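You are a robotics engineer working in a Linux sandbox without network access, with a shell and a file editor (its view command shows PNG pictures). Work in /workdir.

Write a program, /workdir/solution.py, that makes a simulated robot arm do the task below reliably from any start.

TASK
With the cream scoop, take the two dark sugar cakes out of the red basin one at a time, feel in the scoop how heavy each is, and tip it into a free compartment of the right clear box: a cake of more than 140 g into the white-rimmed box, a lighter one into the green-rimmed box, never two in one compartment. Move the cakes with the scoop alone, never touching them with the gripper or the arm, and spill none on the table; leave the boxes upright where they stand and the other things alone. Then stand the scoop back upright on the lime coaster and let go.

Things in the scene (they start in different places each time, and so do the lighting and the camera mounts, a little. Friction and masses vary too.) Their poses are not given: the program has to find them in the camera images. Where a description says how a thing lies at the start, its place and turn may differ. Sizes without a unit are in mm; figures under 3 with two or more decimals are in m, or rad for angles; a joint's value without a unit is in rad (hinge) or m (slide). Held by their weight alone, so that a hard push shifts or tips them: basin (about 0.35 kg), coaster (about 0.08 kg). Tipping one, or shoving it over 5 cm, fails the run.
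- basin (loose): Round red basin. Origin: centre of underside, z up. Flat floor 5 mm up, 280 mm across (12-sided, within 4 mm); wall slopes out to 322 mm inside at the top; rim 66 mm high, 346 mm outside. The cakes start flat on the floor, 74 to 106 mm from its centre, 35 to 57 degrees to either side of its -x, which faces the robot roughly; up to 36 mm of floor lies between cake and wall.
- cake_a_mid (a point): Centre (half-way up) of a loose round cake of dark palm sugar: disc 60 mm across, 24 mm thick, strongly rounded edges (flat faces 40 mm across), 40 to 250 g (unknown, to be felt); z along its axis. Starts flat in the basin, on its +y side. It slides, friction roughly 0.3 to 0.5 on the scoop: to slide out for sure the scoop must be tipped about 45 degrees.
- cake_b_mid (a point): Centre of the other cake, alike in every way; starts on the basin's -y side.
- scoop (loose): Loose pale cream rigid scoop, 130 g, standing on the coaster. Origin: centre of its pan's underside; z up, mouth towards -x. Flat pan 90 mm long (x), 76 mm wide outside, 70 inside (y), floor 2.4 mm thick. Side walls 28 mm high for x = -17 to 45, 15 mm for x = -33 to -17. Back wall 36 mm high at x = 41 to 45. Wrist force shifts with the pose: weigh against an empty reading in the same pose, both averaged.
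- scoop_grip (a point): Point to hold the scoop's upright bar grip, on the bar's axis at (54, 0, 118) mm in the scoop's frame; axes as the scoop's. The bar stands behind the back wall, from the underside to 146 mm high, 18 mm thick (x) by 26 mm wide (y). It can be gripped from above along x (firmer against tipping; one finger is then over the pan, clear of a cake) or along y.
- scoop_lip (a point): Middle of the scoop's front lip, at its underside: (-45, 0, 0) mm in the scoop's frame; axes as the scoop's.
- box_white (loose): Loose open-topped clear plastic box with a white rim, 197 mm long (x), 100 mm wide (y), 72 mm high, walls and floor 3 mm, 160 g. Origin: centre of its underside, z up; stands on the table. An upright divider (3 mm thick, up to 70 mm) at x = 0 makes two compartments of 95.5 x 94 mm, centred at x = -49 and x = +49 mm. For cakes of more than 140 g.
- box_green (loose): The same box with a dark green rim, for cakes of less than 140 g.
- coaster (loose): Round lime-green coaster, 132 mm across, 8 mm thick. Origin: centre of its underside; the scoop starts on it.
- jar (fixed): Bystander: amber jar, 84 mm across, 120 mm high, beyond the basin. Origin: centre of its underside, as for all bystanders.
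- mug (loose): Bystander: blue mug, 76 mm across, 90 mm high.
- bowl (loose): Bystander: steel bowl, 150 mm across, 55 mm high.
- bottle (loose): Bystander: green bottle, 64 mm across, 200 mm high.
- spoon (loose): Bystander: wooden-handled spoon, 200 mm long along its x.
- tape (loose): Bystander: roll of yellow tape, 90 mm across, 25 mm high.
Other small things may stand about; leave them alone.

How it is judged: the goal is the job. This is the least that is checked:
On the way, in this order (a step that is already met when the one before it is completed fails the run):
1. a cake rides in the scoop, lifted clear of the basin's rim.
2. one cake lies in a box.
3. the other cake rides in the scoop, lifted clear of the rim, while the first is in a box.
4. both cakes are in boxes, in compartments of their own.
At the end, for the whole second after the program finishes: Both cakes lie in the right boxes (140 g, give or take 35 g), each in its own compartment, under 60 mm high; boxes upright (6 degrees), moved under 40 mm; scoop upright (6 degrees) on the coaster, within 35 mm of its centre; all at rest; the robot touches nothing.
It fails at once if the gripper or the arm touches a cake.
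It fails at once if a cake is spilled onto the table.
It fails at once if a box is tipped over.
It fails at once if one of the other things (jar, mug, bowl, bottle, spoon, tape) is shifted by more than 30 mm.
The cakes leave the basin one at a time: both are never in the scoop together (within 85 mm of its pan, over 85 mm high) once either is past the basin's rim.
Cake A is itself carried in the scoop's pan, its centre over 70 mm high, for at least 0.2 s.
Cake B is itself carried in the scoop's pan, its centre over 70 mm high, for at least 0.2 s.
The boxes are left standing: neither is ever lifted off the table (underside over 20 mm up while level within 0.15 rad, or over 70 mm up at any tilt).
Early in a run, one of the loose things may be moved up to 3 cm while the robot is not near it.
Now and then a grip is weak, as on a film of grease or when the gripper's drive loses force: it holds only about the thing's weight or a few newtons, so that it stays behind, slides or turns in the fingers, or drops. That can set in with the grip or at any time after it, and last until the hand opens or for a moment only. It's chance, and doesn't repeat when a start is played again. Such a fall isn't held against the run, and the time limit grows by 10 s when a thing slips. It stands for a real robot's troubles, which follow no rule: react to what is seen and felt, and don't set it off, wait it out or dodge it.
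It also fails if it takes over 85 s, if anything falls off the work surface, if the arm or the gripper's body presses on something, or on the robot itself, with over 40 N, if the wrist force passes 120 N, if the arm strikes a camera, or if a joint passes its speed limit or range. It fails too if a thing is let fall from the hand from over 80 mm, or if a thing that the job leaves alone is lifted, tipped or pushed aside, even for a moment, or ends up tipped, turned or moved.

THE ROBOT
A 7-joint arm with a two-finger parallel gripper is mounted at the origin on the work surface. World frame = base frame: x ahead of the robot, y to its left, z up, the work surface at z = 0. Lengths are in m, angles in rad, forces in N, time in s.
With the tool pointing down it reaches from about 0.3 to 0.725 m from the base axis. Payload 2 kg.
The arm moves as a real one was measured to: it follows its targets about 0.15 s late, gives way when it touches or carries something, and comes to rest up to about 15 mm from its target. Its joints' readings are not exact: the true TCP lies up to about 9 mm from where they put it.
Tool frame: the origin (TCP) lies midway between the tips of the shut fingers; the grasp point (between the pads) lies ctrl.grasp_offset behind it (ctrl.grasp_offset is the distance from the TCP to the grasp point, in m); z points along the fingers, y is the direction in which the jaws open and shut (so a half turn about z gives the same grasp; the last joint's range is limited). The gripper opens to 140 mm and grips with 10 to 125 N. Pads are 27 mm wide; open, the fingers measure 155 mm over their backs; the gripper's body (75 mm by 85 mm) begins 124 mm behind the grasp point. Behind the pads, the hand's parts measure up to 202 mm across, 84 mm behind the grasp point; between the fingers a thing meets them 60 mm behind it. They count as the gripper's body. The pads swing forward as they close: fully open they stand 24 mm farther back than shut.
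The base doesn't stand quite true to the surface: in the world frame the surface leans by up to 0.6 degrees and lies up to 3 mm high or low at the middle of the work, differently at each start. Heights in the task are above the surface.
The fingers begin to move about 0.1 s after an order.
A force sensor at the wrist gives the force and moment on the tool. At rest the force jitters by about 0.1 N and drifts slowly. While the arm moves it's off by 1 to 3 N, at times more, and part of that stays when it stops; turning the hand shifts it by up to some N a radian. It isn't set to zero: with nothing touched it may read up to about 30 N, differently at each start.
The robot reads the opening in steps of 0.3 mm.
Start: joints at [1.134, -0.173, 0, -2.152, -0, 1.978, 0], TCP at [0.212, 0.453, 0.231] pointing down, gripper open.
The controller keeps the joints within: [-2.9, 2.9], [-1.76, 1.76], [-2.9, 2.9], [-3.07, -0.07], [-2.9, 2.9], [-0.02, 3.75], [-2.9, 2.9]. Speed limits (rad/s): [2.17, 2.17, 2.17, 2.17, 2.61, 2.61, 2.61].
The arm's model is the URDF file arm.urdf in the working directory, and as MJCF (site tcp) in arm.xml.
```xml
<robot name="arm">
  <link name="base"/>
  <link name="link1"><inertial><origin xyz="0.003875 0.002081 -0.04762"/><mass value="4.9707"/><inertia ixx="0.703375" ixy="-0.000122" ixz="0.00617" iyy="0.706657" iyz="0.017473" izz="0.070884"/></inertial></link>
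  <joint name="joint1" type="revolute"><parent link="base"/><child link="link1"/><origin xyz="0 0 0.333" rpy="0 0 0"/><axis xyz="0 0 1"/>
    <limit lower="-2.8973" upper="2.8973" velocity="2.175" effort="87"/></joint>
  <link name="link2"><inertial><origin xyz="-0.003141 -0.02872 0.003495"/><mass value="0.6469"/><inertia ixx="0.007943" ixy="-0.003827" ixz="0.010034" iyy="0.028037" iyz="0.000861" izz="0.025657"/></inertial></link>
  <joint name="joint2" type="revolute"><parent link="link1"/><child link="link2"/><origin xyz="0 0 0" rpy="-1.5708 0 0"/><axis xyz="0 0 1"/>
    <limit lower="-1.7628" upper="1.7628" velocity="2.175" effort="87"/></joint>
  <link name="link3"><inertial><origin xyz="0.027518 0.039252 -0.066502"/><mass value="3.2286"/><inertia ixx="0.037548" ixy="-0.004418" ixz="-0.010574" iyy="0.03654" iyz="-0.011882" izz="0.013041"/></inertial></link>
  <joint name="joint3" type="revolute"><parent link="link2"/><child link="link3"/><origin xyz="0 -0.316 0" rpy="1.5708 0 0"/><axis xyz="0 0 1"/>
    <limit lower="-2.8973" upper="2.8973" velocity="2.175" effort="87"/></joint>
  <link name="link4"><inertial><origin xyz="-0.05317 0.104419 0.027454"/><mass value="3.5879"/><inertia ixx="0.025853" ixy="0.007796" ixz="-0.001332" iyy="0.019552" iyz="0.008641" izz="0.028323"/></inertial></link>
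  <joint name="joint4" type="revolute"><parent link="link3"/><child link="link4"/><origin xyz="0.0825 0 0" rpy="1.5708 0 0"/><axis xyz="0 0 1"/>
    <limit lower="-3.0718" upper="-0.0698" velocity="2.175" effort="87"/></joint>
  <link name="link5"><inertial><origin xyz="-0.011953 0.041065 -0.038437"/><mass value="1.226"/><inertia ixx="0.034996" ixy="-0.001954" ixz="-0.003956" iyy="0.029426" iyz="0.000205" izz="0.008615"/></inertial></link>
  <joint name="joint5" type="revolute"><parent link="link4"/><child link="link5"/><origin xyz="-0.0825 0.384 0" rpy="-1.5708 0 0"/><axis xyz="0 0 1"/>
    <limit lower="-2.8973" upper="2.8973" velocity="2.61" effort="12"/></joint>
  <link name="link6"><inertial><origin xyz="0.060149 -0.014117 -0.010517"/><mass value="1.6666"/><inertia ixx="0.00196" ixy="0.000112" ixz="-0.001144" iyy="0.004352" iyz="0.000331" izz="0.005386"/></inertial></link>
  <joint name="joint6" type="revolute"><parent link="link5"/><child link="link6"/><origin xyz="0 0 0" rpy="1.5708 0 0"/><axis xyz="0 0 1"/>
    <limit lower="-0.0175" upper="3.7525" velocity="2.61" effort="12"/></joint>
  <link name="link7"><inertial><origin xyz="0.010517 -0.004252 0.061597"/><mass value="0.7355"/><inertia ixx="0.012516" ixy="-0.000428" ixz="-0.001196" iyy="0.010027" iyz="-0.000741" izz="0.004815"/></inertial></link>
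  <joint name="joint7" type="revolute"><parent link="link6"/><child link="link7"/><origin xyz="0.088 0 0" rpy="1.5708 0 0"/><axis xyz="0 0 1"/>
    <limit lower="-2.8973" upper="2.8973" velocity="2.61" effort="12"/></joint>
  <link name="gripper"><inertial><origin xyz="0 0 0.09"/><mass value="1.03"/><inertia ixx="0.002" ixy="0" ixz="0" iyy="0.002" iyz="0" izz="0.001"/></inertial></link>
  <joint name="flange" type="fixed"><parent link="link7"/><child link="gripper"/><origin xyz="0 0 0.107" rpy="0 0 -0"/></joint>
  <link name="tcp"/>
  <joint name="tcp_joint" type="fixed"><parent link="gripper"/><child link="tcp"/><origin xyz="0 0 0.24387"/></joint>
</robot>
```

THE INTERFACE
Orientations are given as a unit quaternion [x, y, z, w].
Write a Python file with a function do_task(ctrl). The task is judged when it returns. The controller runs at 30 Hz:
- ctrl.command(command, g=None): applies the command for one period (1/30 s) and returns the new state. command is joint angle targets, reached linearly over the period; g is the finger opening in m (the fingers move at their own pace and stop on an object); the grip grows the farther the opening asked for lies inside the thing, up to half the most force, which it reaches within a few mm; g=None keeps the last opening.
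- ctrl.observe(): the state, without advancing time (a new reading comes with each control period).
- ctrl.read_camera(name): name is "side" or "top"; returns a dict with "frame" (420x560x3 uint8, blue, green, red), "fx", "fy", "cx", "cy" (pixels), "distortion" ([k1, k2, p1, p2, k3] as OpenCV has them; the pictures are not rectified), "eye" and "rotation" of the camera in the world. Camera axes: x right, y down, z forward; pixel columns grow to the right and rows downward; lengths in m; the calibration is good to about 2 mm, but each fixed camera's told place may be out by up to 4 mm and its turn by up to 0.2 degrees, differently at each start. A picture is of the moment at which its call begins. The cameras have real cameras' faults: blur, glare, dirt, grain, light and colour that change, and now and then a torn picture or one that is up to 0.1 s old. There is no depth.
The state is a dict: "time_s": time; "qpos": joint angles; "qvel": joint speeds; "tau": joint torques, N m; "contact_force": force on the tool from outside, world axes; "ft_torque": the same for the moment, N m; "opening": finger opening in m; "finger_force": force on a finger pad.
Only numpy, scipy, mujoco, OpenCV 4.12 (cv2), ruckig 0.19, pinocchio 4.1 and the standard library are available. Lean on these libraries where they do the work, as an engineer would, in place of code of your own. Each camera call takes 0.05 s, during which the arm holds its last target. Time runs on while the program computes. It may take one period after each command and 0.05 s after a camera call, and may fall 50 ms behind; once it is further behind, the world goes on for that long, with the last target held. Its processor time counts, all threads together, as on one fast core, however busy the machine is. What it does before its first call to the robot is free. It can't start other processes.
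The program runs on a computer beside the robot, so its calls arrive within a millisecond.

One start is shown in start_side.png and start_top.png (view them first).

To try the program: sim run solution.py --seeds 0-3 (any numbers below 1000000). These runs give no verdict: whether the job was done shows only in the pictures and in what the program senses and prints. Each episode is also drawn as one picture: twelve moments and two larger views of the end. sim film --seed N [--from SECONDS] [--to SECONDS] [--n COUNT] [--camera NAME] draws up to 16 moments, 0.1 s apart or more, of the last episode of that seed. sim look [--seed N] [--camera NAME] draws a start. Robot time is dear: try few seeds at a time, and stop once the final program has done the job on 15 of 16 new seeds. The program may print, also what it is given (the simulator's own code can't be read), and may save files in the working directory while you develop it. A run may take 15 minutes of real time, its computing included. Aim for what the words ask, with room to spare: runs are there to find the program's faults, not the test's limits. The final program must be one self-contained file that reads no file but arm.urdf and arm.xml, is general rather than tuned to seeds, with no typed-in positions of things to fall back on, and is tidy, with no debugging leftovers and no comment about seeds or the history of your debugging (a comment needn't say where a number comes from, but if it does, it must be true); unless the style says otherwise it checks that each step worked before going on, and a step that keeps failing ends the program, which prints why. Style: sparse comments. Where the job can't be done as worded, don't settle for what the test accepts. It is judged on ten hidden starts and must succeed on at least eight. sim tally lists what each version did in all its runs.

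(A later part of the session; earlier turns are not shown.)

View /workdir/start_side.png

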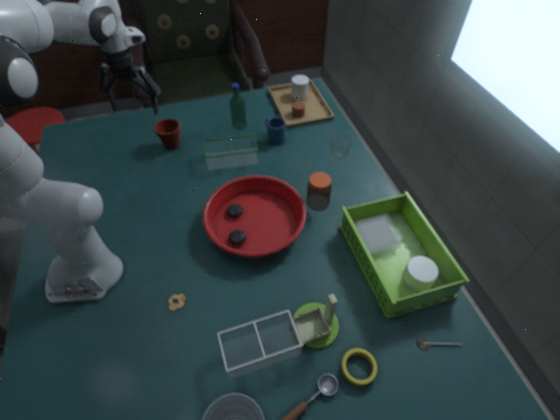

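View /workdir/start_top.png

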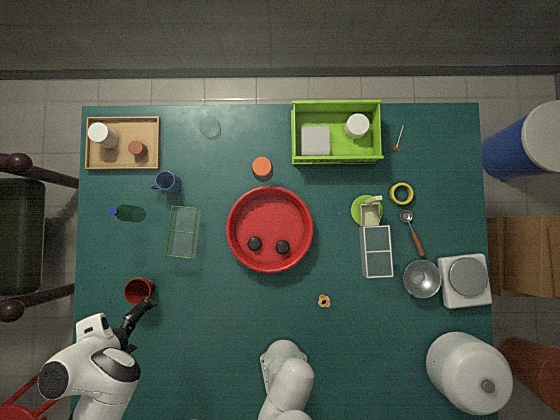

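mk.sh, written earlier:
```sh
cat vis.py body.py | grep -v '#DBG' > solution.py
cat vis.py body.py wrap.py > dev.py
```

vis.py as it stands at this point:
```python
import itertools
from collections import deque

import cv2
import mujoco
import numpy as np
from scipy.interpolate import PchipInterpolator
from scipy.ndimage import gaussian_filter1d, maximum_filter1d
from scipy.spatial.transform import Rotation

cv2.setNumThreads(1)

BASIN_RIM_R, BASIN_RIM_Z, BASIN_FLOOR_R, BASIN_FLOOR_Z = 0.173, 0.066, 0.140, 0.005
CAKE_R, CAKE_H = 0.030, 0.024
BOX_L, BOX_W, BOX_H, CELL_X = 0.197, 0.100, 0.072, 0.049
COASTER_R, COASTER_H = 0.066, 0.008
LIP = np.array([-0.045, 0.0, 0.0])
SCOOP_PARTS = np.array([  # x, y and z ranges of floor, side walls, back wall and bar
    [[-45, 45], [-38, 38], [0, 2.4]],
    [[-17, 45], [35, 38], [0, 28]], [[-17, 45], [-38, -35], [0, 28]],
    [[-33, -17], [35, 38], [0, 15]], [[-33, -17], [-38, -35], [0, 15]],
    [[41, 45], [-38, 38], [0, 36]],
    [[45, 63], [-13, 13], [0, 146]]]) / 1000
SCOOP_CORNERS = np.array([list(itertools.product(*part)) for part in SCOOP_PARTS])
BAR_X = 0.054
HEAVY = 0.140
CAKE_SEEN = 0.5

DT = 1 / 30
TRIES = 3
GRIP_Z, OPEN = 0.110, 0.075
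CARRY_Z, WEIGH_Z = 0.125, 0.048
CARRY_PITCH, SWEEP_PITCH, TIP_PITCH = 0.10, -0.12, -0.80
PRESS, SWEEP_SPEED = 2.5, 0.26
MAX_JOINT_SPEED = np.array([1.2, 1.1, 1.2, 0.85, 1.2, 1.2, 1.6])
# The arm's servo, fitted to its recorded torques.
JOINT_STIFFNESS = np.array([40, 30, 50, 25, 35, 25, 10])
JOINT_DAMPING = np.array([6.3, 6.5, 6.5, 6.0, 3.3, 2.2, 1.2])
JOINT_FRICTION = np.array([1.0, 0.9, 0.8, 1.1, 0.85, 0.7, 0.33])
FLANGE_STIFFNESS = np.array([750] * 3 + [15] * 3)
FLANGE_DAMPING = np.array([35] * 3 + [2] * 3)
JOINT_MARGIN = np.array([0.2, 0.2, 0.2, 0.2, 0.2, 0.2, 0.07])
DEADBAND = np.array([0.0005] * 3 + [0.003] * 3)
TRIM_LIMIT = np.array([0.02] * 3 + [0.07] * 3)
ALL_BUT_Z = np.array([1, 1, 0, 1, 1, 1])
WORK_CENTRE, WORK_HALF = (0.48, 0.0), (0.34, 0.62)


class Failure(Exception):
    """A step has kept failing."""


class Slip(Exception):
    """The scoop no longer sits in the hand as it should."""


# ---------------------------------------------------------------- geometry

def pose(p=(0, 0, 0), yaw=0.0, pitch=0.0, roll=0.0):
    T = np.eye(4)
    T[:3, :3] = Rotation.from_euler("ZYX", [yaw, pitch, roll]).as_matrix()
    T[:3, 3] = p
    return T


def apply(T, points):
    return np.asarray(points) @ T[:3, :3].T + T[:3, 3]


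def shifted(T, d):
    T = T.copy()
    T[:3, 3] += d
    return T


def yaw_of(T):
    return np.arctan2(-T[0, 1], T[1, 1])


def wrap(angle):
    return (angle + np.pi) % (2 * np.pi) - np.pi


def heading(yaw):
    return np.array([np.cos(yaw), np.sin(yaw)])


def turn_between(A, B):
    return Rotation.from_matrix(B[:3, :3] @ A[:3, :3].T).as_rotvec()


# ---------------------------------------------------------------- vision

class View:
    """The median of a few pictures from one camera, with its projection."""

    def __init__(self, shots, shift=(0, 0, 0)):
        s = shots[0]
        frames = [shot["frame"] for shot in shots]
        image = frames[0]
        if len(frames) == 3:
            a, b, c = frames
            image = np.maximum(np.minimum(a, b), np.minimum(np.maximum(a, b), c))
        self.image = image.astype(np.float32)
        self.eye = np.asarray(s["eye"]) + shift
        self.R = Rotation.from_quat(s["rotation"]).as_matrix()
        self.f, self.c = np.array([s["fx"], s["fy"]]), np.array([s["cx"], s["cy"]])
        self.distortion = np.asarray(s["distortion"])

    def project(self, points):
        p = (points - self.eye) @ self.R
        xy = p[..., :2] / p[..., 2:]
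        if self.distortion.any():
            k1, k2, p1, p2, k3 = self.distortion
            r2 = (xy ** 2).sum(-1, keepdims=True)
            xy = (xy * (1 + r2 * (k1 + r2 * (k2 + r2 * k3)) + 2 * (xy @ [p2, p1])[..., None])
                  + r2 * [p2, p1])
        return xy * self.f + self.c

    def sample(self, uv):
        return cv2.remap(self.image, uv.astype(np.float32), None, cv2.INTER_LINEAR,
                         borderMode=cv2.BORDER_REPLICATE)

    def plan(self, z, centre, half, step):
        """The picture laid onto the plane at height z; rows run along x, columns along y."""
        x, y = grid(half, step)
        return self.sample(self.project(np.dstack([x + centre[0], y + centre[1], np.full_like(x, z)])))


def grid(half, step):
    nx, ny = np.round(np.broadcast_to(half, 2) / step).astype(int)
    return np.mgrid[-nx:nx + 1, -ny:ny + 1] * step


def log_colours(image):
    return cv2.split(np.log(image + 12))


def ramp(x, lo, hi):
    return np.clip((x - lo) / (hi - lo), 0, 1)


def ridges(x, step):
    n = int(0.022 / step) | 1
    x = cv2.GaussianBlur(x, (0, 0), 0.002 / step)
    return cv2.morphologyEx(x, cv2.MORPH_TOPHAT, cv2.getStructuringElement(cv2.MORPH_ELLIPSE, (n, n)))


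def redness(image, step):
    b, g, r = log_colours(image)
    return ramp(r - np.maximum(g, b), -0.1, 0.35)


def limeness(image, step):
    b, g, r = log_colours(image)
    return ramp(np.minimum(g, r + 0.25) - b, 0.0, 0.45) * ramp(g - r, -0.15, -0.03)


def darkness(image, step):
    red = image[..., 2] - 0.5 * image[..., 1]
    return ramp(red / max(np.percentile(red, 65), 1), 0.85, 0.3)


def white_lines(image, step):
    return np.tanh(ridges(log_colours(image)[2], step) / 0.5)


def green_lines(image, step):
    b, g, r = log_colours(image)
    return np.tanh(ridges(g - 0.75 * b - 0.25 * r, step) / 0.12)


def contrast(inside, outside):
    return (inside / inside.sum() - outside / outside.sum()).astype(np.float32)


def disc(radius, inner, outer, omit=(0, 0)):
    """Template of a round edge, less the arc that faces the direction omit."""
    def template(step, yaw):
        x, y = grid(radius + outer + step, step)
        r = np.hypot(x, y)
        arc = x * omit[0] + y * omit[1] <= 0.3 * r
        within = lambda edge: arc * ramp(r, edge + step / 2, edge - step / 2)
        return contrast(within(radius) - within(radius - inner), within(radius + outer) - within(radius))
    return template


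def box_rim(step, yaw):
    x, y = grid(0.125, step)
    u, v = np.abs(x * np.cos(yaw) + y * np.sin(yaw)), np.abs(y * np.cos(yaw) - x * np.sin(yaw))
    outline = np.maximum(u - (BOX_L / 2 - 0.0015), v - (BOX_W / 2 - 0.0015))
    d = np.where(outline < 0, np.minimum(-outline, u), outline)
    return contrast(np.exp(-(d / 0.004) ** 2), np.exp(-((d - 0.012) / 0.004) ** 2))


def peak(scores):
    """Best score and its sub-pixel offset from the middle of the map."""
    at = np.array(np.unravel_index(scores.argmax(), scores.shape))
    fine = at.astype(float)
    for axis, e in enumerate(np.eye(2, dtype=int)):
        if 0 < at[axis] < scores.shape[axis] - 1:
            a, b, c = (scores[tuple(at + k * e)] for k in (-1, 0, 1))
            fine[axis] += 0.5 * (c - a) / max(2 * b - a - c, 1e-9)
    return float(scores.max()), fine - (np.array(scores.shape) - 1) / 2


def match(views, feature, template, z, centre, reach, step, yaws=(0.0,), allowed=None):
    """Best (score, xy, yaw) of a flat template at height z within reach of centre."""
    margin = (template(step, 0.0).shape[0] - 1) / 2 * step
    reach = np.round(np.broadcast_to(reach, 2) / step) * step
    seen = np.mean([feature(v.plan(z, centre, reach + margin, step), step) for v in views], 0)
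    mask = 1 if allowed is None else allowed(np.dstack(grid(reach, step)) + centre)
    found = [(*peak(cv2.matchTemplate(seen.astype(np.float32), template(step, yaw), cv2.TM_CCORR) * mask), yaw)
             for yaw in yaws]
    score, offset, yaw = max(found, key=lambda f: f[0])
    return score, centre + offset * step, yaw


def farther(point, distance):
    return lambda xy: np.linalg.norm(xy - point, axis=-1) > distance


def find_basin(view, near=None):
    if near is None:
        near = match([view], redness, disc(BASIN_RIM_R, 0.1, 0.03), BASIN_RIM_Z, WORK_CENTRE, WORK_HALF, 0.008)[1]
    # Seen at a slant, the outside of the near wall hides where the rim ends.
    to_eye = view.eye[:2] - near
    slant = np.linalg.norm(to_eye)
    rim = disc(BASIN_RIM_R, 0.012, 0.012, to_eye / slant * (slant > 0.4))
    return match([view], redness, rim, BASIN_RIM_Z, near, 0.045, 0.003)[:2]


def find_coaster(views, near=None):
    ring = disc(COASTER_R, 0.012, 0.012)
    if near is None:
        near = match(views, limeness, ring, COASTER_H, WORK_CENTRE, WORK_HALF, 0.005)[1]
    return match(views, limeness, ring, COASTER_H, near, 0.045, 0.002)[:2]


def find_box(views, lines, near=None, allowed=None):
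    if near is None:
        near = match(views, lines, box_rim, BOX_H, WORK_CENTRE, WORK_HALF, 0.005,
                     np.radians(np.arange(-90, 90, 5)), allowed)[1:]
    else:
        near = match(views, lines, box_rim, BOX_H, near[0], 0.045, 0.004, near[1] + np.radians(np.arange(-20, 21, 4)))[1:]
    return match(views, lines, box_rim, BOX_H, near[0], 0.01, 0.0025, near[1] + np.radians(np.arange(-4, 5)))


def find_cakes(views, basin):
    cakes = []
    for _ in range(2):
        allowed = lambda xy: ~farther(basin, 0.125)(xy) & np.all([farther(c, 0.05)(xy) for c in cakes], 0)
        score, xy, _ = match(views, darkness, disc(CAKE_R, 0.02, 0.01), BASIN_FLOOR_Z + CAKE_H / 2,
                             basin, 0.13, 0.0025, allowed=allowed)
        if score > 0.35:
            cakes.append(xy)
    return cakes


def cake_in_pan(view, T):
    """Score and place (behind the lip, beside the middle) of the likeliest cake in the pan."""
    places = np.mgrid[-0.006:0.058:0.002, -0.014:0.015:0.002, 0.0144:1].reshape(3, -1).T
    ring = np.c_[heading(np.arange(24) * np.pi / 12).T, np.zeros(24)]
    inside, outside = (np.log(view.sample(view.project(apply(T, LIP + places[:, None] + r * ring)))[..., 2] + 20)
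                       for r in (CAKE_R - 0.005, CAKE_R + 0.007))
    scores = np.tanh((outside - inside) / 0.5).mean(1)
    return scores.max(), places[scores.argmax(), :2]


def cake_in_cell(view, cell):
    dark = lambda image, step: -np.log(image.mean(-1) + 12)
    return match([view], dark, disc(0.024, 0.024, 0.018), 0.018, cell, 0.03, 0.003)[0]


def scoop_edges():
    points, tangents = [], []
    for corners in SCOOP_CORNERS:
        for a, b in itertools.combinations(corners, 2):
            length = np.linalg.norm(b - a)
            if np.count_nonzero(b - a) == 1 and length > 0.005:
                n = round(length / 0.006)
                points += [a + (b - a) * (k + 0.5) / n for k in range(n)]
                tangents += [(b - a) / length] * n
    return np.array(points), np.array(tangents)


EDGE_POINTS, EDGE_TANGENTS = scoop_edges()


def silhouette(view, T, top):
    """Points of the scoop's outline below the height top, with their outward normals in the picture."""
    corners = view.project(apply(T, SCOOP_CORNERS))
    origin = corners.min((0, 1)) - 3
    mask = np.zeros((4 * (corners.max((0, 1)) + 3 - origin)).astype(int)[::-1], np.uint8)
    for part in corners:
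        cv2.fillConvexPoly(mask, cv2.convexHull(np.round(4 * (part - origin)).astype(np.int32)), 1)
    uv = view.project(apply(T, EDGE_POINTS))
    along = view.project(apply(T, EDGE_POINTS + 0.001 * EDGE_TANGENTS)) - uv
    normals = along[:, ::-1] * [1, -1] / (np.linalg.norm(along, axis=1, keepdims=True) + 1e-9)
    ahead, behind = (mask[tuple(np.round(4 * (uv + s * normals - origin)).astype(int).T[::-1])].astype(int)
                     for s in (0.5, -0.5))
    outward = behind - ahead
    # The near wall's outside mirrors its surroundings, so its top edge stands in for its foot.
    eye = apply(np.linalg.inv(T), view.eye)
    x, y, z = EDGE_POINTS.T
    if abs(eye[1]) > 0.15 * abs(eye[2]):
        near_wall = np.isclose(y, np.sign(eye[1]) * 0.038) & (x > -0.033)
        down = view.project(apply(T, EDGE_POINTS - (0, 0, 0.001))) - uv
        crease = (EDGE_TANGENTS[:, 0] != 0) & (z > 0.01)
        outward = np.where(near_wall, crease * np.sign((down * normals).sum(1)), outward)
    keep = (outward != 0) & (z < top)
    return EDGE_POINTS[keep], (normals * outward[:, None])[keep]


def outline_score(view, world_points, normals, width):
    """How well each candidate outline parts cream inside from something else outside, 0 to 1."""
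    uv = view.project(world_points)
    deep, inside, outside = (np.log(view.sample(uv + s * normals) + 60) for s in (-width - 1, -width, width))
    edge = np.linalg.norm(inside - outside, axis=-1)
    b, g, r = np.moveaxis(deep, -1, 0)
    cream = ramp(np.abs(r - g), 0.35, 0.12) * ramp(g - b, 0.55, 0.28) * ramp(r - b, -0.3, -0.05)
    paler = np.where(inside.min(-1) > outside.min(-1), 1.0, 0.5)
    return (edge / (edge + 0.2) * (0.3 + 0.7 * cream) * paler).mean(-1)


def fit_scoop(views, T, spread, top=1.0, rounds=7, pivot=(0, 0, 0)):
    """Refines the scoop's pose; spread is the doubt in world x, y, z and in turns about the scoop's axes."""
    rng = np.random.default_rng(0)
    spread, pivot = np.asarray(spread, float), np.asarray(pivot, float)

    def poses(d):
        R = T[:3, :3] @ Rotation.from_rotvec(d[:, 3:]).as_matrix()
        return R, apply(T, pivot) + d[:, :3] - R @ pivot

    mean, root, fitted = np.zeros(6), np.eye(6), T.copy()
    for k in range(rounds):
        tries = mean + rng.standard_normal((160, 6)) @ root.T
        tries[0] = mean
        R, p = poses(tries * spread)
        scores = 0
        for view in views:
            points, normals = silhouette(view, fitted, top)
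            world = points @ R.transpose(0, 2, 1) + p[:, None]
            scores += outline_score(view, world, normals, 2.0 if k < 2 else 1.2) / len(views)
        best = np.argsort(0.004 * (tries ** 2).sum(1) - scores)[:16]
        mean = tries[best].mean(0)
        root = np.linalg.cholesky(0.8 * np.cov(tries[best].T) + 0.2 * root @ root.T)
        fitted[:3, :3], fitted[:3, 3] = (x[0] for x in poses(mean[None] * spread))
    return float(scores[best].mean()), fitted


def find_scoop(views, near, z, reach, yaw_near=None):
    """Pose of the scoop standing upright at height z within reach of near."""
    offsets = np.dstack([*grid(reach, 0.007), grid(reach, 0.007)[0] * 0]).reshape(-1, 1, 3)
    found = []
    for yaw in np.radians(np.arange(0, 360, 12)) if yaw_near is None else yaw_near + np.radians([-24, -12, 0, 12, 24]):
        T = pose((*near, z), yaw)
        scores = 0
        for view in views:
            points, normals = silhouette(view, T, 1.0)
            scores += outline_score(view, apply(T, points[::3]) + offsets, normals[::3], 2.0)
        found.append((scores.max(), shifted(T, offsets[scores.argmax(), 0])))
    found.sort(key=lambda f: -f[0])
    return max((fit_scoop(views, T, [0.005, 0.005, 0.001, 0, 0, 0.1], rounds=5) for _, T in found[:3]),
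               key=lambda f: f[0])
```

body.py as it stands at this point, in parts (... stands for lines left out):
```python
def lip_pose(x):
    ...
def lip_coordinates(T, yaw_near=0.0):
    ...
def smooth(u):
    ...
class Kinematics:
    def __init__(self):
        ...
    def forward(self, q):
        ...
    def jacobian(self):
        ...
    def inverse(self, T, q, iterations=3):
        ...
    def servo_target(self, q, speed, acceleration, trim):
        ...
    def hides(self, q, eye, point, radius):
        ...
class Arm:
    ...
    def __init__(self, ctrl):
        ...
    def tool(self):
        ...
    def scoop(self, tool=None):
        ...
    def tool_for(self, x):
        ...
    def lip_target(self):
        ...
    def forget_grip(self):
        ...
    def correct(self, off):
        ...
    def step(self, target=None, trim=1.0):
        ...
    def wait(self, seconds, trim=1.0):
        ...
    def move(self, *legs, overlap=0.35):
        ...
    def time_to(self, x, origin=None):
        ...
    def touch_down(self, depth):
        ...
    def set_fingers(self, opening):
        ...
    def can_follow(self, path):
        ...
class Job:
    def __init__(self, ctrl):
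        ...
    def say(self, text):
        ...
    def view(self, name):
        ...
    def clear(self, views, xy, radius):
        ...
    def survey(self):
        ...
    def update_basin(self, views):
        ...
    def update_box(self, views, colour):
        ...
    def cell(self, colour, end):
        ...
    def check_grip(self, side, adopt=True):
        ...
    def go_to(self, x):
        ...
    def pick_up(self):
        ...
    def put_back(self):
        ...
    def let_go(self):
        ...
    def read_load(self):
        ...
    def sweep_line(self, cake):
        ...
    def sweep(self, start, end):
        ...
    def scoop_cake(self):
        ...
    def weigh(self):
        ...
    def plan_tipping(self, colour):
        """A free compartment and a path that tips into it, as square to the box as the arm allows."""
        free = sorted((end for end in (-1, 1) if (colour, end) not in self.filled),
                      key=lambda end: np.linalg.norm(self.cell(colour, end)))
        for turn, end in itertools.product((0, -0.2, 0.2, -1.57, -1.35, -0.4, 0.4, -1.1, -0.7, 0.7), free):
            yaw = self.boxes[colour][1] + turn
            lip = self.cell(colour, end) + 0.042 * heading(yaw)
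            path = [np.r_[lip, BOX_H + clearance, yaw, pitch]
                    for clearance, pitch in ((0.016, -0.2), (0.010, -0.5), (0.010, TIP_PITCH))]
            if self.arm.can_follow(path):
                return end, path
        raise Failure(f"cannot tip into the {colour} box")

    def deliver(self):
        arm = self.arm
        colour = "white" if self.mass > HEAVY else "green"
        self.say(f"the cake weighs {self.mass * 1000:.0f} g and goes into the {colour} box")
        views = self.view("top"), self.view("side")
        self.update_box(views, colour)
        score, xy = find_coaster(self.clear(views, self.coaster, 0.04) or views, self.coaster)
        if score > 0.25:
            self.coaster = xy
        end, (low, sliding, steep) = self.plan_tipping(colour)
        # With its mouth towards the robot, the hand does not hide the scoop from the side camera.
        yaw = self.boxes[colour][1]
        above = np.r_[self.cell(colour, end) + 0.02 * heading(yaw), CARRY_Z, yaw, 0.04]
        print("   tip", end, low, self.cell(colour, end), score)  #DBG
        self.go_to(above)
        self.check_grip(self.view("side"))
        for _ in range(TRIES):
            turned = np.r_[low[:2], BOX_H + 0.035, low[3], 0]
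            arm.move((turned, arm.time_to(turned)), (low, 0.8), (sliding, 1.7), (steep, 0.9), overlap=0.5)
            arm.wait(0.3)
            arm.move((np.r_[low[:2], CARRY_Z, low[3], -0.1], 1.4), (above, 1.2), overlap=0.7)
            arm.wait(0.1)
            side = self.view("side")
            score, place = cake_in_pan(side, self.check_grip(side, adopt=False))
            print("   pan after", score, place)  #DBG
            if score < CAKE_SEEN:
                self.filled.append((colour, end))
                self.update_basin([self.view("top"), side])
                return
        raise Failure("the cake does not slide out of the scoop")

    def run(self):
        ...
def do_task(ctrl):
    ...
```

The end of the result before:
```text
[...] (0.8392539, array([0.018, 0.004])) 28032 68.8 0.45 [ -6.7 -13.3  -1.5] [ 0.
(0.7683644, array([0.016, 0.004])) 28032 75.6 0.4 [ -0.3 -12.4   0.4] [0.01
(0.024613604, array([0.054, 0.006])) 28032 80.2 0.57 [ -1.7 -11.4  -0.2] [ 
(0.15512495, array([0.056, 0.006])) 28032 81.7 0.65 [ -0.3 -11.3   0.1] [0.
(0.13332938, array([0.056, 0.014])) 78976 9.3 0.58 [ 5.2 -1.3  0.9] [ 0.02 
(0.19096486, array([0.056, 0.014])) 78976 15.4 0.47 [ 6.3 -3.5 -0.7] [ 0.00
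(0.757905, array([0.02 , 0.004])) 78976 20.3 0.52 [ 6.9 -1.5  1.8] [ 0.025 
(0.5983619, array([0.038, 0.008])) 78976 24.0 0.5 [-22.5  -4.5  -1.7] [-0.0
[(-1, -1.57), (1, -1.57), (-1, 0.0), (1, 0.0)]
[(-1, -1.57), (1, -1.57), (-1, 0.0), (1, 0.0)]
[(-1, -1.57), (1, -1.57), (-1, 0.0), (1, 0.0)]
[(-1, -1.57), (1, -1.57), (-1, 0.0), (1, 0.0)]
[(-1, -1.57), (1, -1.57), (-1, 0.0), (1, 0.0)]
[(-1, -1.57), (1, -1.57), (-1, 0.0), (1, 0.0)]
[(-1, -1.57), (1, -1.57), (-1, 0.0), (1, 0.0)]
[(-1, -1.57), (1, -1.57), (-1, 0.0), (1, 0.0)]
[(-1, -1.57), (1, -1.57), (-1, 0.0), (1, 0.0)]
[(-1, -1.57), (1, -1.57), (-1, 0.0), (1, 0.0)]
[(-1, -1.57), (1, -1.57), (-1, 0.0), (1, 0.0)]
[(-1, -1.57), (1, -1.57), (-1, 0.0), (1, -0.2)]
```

```bash
cd /workdir; sed -i 's/^CAKE_SEEN = 0.5/CAKE_SEEN = 0.35/' vis.py; sed -i 's/((0.016, -0.2), (0.010, -0.5)/((0.024, -0.2), (0.010, -0.5)/; s/BOX_H + 0.035, low\[3\], 0\]/BOX_H + 0.043, low[3], 0]/' body.py; sh mk.sh; time sim run dev.py --seeds 1-3
```

```text
seed 1: ran (65.35 s, 0.78 s of it while the program computed)
  peaks (forces smoothed over 0.04 s; joint_speed as a share of its limit): {'wrist_N': 4.85, 'joint_speed': 0.61}
  printed:
       survey [-0.001 -0.011] [0.578 0.042] [array([ 0.546, -0.048]), array([0.493, 0.079])] (0.48931097984313965, array([ 0.398, -0.3  ]), -0.017453292519943295) (0.5188068747520447, array([0.465, 0.394]), -0.05235987755982988) 0.6932796835899353 [ 0.608 -0.289] 0.6462874837196901 [ 0.551 -0.287  0.009 -0.064 -0.   ]
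       hover 0.6013729882986931 0.00034167891006475846
       basin [array([0.578, 0.041]), array([0.577, 0.043])] [array([ 0.547, -0.05 ]), array([0.494, 0.077])] [array([ 0.546, -0.047]), array([0.493, 0.079])]
       grip 6.1 0.58 [-2.7 -0.9  0. ] [0.012 0.001 0.002] track [-0.1  0.5  2.2] [-0.001 -0.001 -0.003] err [0. 0. 0.] 0.0 60.7
       line [-0.031 -0.092] 1.0479761112314345 0.2
       grip 9.7 0.73 [ 8.8  2.5 -0. ] [ 0.004 -0.002  0.008] track [-2.7  2.4  1.9] [0.011 0.    0.001] err [-0.003 -0.     0.   ] 0.0005 34.0
       basin [array([0.577, 0.042])] [array([ 0.548, -0.046]), array([0.492, 0.082])] [array([ 0.546, -0.05 ]), array([0.493, 0.077])]
       load 3.725
       line [-0.029 -0.088] 1.0535256283838164 0.2
       sunk -0.001053478625245425
       grip 13.5 0.67 [-1.4  1.2 -0. ] [ 0.009 -0.     0.006] track [-0.5 -1.2  6.4] [-0.003 -0.004 -0.004] err [ 0.002  0.004 -0.001] 0.0051 34.2
       aside [ 0.001 -0.001] [ 0.001 -0.    -0.   ] [-0.527 -0.174  3.127]
       swept [ 0.004  0.008 -0.002] [0.777 1.305 3.403]
       grip 16.9 0.69 [-6.7  3.6 -0. ] [ 0.022 -0.001  0.001] track [ 0.6 -0.8 -0.4] [-0.001 -0.005  0.004] err [ 0.001  0.005 -0.001] 0.0051 62.8
       pan 0.85549074 0.014 0.004000000000000002
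       basin [array([0.575, 0.037])] [array([0.491, 0.077]), array([0.578, 0.045])] [array([ 0.546, -0.051]), array([0.49 , 0.077])]
       basin moved [-0.002 -0.005]
       load 4.676
       load 4.712
     20.1 s: the cake weighs 99 g and goes into the green box
       box green 2 0.5695381164550781 [-0.  0.] 0.0
       tip -1 [ 0.458  0.394  0.096 -0.052 -0.2  ] [0.416 0.397] 0.8519483804702759
       grip 23.0 0.51 [-9.1  3.2  0. ] [0.018 0.    0.009] track [-1.7 -2.7  1.3] [-0.008  0.001  0.001] err [ 0.001  0.005 -0.001] 0.0051 62.8
       grip 28.8 0.64 [-1.  -1.7  0. ] [0.041 0.002 0.009] track [ 0.8 -0.1  0.8] [-0.004 -0.006 -0.001] err [-0.008  0.01  -0.001] 0.0068 63.3
       pan after 0.060505137 [0.056 0.012]
       basin [array([0.575, 0.037]), array([0.575, 0.037])] [array([0.492, 0.074])] [array([0.578, 0.045]), array([0.492, 0.077])]
       line [-0.083  0.037] -0.4129474622611979 0.0
       grip 31.5 0.56 [ 2.4  4.4 -0. ] [ 0.022 -0.006  0.007] track [-2.1 -0.3  1. ] [-0.002  0.002 -0.005] err [-0.008  0.01  -0.001] 0.0068 63.3
       basin [array([0.575, 0.037])] [array([0.491, 0.078])] [array([0.492, 0.074])]
       load 3.588
       line [-0.084  0.041] -0.451000299288577 0.0
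       sunk -0.00494223699358154
       grip 35.1 0.53 [-0.1 -0.4 -0. ] [ 0.025 -0.001  0.014] track [-1.2  0.9  3.8] [ 0.004 -0.001  0.005] err [-0.006  0.014 -0.006] 0.0067 63.6
       aside [0. 0.] [-0.001  0.001  0.   ] [-0.475  0.019  2.883]
       swept [ 0.006 -0.001  0.   ] [ 1.635 -0.254  2.222]
       grip 38.5 0.55 [ 1.   2.7 -0. ] [ 0.018 -0.004  0.012] track [-0.3  1.2  0.2] [ 0.004 -0.002 -0.003] err [-0.006  0.014 -0.006] 0.0067 63.3
       pan 0.13137016 0.056 0.014
       basin [array([0.536, 0.053])] [array([0.431, 0.108])] [array([0.452, 0.094])]
       basin moved [-0.039  0.016]
     38.5 s: the sweep came up empty
       line [-0.105  0.055] -0.48241099544999677 0.0
       sunk 0.0002642744819666941
       grip 40.9 0.53 [ 0.5  0.3 -0. ] [ 0.031 -0.002  0.009] track [-0.4  0.5  4.3] [ 0.002 -0.     0.002] err [-0.006  0.014 -0.006] 0.0067 63.8
       aside [-0. -0.] [0.001 0.001 0.   ] [-0.186  0.449  3.081]
       swept [ 0.005 -0.001  0.001] [0.635 0.303 1.797]
       grip 44.2 0.43 [ 1.7  1.7 -0. ] [ 0.008 -0.002  0.013] track [ 1.4 -0.   0.1] [ 0.    -0.005 -0.002] err [-0.005  0.014 -0.006] 0.0066 63.1
       pan 0.86918193 0.01 -0.002
       basin [array([0.527, 0.057])] [array([0.556, 0.087])] [array([0.423, 0.112])]
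       basin moved [-0.009  0.004]
       load 5.258
       load 5.229
     47.4 s: the cake weighs 169 g and goes into the white box
       box white 2 0.4795413613319397 [-0.  0.] 0.0
       tip -1 [ 0.348 -0.341  0.096 -1.587 -0.2  ] [ 0.349 -0.299] 0.8577638268470764
       grip 50.3 0.4 [7.4 0.4 0. ] [ 0.024  0.004 -0.001] track [-1.2  2.2 -1.2] [ 0.01   0.004 -0.002] err [-0.005  0.014 -0.006] 0.0066 63.1
       grip 57.7 0.6 [-0.2 -0.5  0. ] [0.025 0.001 0.004] track [ 1.9 -1.3  0.3] [-0.004 -0.001  0.001] err [ 0.002  0.015 -0.006] 0.0074 63.5
       pan after 0.17204694 [0.056 0.008]
       basin [array([0.528, 0.056])] [] [array([0.557, 0.086])]
       grip 59.7 0.64 [-0.4  0.6  0. ] [ 0.028  0.002 -0.002] track [-1.6 -1.3  1.1] [-0.007  0.003  0.004] err [ 0.002  0.015 -0.006] 0.0074 63.4
       cells [('white', -1, [-0.0, 0.56]), ('white', 1, [0.33, 0.07]), ('green', -1, [0.52, 0.25]), ('green', 1, [0.0, 0.04])]
     63.7 s: done
    LOG 28032
seed 2: ran (56.93 s, 0.68 s of it while the program computed)
  peaks (forces smoothed over 0.04 s; joint_speed as a share of its limit): {'wrist_N': 4.69, 'joint_speed': 0.62}
  printed:
       survey [ 0.003 -0.003] [ 0.52  -0.015] [array([ 0.45 , -0.065]), array([0.466, 0.071])] (0.6381049752235413, array([ 0.386, -0.286]), -0.08726646259971647) (0.4975135028362274, array([0.461, 0.311]), -0.12217304763960307) 0.6813586950302124 [ 0.564 -0.348] 0.613922209156559 [ 0.505 -0.355  0.009  0.169 -0.   ]
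       hover 0.5559862863180067 0.0023856438789273244
       basin [array([ 0.52 , -0.015]), array([ 0.519, -0.015])] [array([ 0.45 , -0.066]), array([0.466, 0.067])] [array([ 0.45 , -0.065]), array([0.466, 0.071])]
       grip 6.1 0.56 [ 6.1  1.6 -0. ] [ 0.01  -0.001  0.006] track [-1.   1.1  1.2] [ 0.002  0.001 -0.003] err [0. 0. 0.] 0.0 61.4
       line [-0.07  -0.051] 0.6313113954216543 0.0
       grip 9.7 0.62 [-0.5  1.7 -0. ] [ 0.017 -0.001  0.002] track [-2.4  2.5  1.8] [ 0.011 -0.001  0.002] err [0.006 0.001 0.   ] -0.0003 60.8
       basin [array([ 0.52 , -0.015])] [array([ 0.452, -0.063]), array([0.466, 0.076])] [array([ 0.45 , -0.066]), array([0.467, 0.067])]
       load 9.207
       line [-0.068 -0.048] 0.6197164281297195 0.0
       sunk -0.0019193900455538272
       grip 13.3 0.48 [ 2.5 -3.6 -0. ] [ 0.001 -0.     0.002] track [-1.5 -0.5  4.9] [-0.002 -0.001 -0.005] err [ 0.006  0.003 -0.002] -0.0002 60.9
       aside [-0.002  0.003] [0.001 0.    0.   ] [-0.08  -0.721  3.437]
       swept [ 0.004  0.005 -0.001] [0.378 0.314 1.28 ]
       grip 16.8 0.52 [-0.9  3.8 -0. ] [ 0.012 -0.001  0.008] track [ 1.5 -0.4 -0.3] [-0.001 -0.006  0.006] err [ 0.008  0.    -0.002] -0.0001 60.8
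       pan 0.6820677 0.020000000000000004 0.004000000000000002
       basin [array([ 0.517, -0.017])] [array([0.464, 0.072])] [array([ 0.449, -0.065]), array([0.463, 0.073])]
       basin moved [-0.003 -0.002]
       load 11.273
     18.4 s: the cake weighs 211 g and goes into the white box
       box white 2 0.47621339559555054 [-0.  0.] 0.0
       tip -1 [ 0.334 -0.323  0.096 -1.657 -0.2  ] [ 0.337 -0.281] 0.8233246207237244
       grip 21.0 0.46 [-2.2  1.4 -0. ] [ 0.008 -0.001  0.008] track [-2.1  0.6  1.5] [0.002 0.005 0.003] err [ 0.008  0.    -0.002] -0.0001 60.8
       grip 28.5 0.61 [-1.1 -0.3 -0. ] [ 0.012 -0.003  0.008] track [ 2.  -1.2 -0.4] [-0.004  0.001  0.001] err [ 0.005  0.002 -0.002] 0.0007 63.1
       pan after 0.19988109 [-0.006 -0.014]
       basin [array([ 0.517, -0.017])] [array([0.464, 0.067])] [array([ 0.449, -0.065]), array([0.463, 0.073])]
       line [-0.053  0.084] -1.0091135823871973 0.0
       grip 31.2 0.49 [-13.8   9.1  -0. ] [ 0.002 -0.006  0.014] track [-2.8 -2.5  1.3] [-0.01   0.004  0.   ] err [ 0.005  0.002 -0.002] 0.0007 63.1
       basin [array([ 0.517, -0.017])] [array([0.463, 0.077]), array([0.587, 0.064])] [array([0.464, 0.067])]
       load 9.212
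       line [-0.053  0.094] -1.0552598689797925 0.0
       sunk -9.448158658593563e-05
       grip 34.9 0.44 [ 1.8 -4.1  0. ] [0.013 0.001 0.01 ] track [-0.4  0.3  4.7] [ 0.002 -0.003  0.005] err [-0.002  0.015 -0.002] 0.0074 63.4
       aside [0. 0.] [ 0.001 -0.003  0.   ] [-0.046  0.196  1.616]
       swept [ 0.005 -0.003  0.   ] [0.164 0.359 3.838]
       grip 38.2 0.42 [ 3.4 20.5 -0. ] [ 0.011 -0.003  0.013] track [ 1.   0.2 -0.6] [ 0.    -0.004 -0.003] err [-0.001  0.011 -0.002] 0.0068 63.0
       grip 38.2 0.43 [ 2.5 19.2 -0. ] [ 0.011 -0.002  0.017] track [ 1.   0.2 -0.6] [ 0.    -0.004 -0.003] err [-0.001  0.011 -0.002] 0.0068 63.0
       pan 0.8168702 0.032 -0.01
       basin [array([ 0.516, -0.017])] [array([0.509, 0.042])] [array([0.463, 0.077])]
       basin moved [-0.001 -0.001]
       load 9.779
     40.0 s: the cake weighs 58 g and goes into the green box
       box green 1 0.6882886290550232 [-0.    -0.002] 0.0
       tip -1 [ 0.453  0.31   0.096 -0.122 -0.2  ] [0.412 0.315] 0.8214479088783264
       grip 42.7 0.38 [ 1.  -2.8  0. ] [-0.003  0.001 -0.001] track [-0.8  0.3  1. ] [ 0.001 -0.001 -0.003] err [-0.001  0.011 -0.002] 0.0068 63.0
       grip 48.4 0.53 [-3.1 -1.6  0. ] [0.007 0.002 0.008] track [ 0.9 -0.2  0.8] [-0.004 -0.007 -0.   ] err [-0.     0.009 -0.002] 0.0074 63.5
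       pan after 0.20132498 [0.054 0.014]
       basin [array([ 0.517, -0.017]), array([ 0.516, -0.017])] [] [array([0.509, 0.042])]
       grip 51.2 0.6 [ 6.6  0.7 -0. ] [ 0.008 -0.002  0.001] track [0.1 2.1 0.5] [ 0.007 -0.001 -0.   ] err [-0.     0.009 -0.002] 0.0074 63.5
       cells [('white', -1, [0.71, 0.57]), ('white', 1, [0.58, 0.08]), ('green', -1, [0.53, 0.27]), ('green', 1, [0.03, 0.08])]
     55.3 s: done
    LOG 78976
seed 3: ran (38.38 s, 0.54 s of it while the program computed)
  peaks (forces smoothed over 0.04 s; joint_speed as a share of its limit): {'wrist_N': 4.69, 'joint_speed': 0.61}
  printed:
       survey [ 0.001 -0.002] [0.576 0.006] [array([ 0.488, -0.043]), array([0.531, 0.091])] (0.6204906105995178, array([ 0.421, -0.331]), 0.05235987755982988) (0.5932047963142395, array([0.469, 0.384]), -0.03490658503988659) 0.5952040553092957 [ 0.584 -0.289] 0.5769552340098849 [ 0.523 -0.286  0.009  0.098 -0.   ]
       hover 0.5217020341020544 0.003491676942487437
       basin [array([0.576, 0.006]), array([0.577, 0.006])] [array([ 0.487, -0.044]), array([0.531, 0.091])] [array([ 0.488, -0.043]), array([0.531, 0.091])]
       grip 5.7 0.55 [0.8 0.3 0. ] [0.013 0.    0.   ] track [-0.8  0.9  1.8] [ 0.001  0.    -0.003] err [0. 0. 0.] 0.0 60.7
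       line [-0.089 -0.05 ] 0.50794224540673 0.0
       grip 9.2 0.64 [ 1.8 -2.9 -0. ] [ 0.013 -0.001  0.006] track [-2.6  1.7  1.7] [ 0.009 -0.     0.004] err [0.001 0.    0.   ] -0.0001 60.7
       basin [array([0.576, 0.006])] [array([ 0.49 , -0.043]), array([0.53 , 0.093])] [array([ 0.487, -0.044]), array([0.531, 0.091])]
       load 1.239
       line [-0.086 -0.049] 0.5176414280481384 0.0
       sunk -0.0006387234962489784
       grip 12.9 0.55 [ 0.1  0.3 -0. ] [ 0.01  -0.001  0.003] track [-1.7 -0.7  5.3] [-0.002 -0.002 -0.006] err [ 0.002 -0.002 -0.001] 0.0003 61.2
       aside [ 0. -0.] [-0.001 -0.     0.   ] [-0.5    0.223  1.763]
       swept [ 0.006  0.003 -0.001] [ 0.613 -0.163  2.069]
       grip 16.3 0.54 [-1.3  0.1  0. ] [0.022 0.    0.003] track [ 1.  -0.6 -0. ] [ 0.    -0.005  0.005] err [ 0.002 -0.002 -0.001] 0.0003 60.7
       pan 0.63889873 0.020000000000000004 0.002
       basin [array([0.575, 0.005])] [array([0.529, 0.093])] [array([ 0.488, -0.045]), array([0.529, 0.092])]
       basin moved [-0.002 -0.001]
       load 1.943
     18.0 s: the cake weighs 72 g and goes into the green box
       box green 2 0.5779004693031311 [0. 0.] 0.0
       tip -1 [ 0.462  0.384  0.096 -0.035 -0.2  ] [0.42  0.386] 0.7240948677062988
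       grip 20.9 0.43 [-6.2 -4.3  0. ] [ 0.006  0.    -0.002] track [ 0.4 -0.5  1.1] [-0.002 -0.006 -0.001] err [ 0.002 -0.002 -0.001] 0.0003 60.8
       grip 26.7 0.61 [-1.5  0.1  0. ] [0.008 0.004 0.005] track [0.7 0.  0.7] [-0.004 -0.006 -0.   ] err [-0.004 -0.004 -0.001] 0.0022 62.5
       pan after 0.03700606 [0.056 0.014]
       basin [array([0.574, 0.005]), array([0.575, 0.005])] [array([0.529, 0.091])] [array([ 0.488, -0.044]), array([0.529, 0.092])]
       line [-0.045  0.085] -1.0831726366715377 0.0
       grip 29.6 0.49 [-4.8 12.2 -0. ] [ 0.002 -0.006  0.005] track [-2.2 -1.7  0.5] [-0.008  0.003  0.   ] err [-0.004 -0.004 -0.001] 0.0022 62.5
       basin [array([0.575, 0.005])] [array([0.529, 0.096])] [array([0.529, 0.09 ])]
       load 0.967
       line [-0.046  0.091] -1.1017290554645462 0.0
       sunk -0.00023915928968481874
       grip 33.3 0.42 [-0.2 -4.7  0. ] [0.015 0.    0.01 ] track [-1.3  0.5  4.7] [ 0.003 -0.001  0.005] err [-0.005  0.009 -0.001] 0.0059 62.8
       aside [0.002 0.001] [ 0.003 -0.003  0.   ] [-0.595  0.169  2.887]
       swept [ 0.005 -0.005 -0.   ] [ 0.544 -0.812  3.577]
       grip 36.6 0.4 [ 7.3 20.5 -0. ] [ 0.002 -0.001  0.013] track [ 1.   0.4 -0.7] [-0.    -0.004 -0.003] err [-0.005  0.005 -0.001] 0.0056 62.2
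       grip 36.6 0.41 [ 7.5 22.3 -0. ] [ 0.009 -0.004  0.015] track [ 1.   0.4 -0.7] [-0.    -0.004 -0.003] err [-0.005  0.005 -0.001] 0.0056 62.2
     36.6 s: stopped: the scoop is not where the hand should hold it
    LOG 68064
seed 1 drawn, picture: /workdir/pics/film_18_1.png
seed 2 drawn, picture: /workdir/pics/film_18_2.png
seed 3 drawn, picture: /workdir/pics/film_18_3.png
3 run

real	1m55.344s
user	0m0.043s
sys	0m0.005s
```

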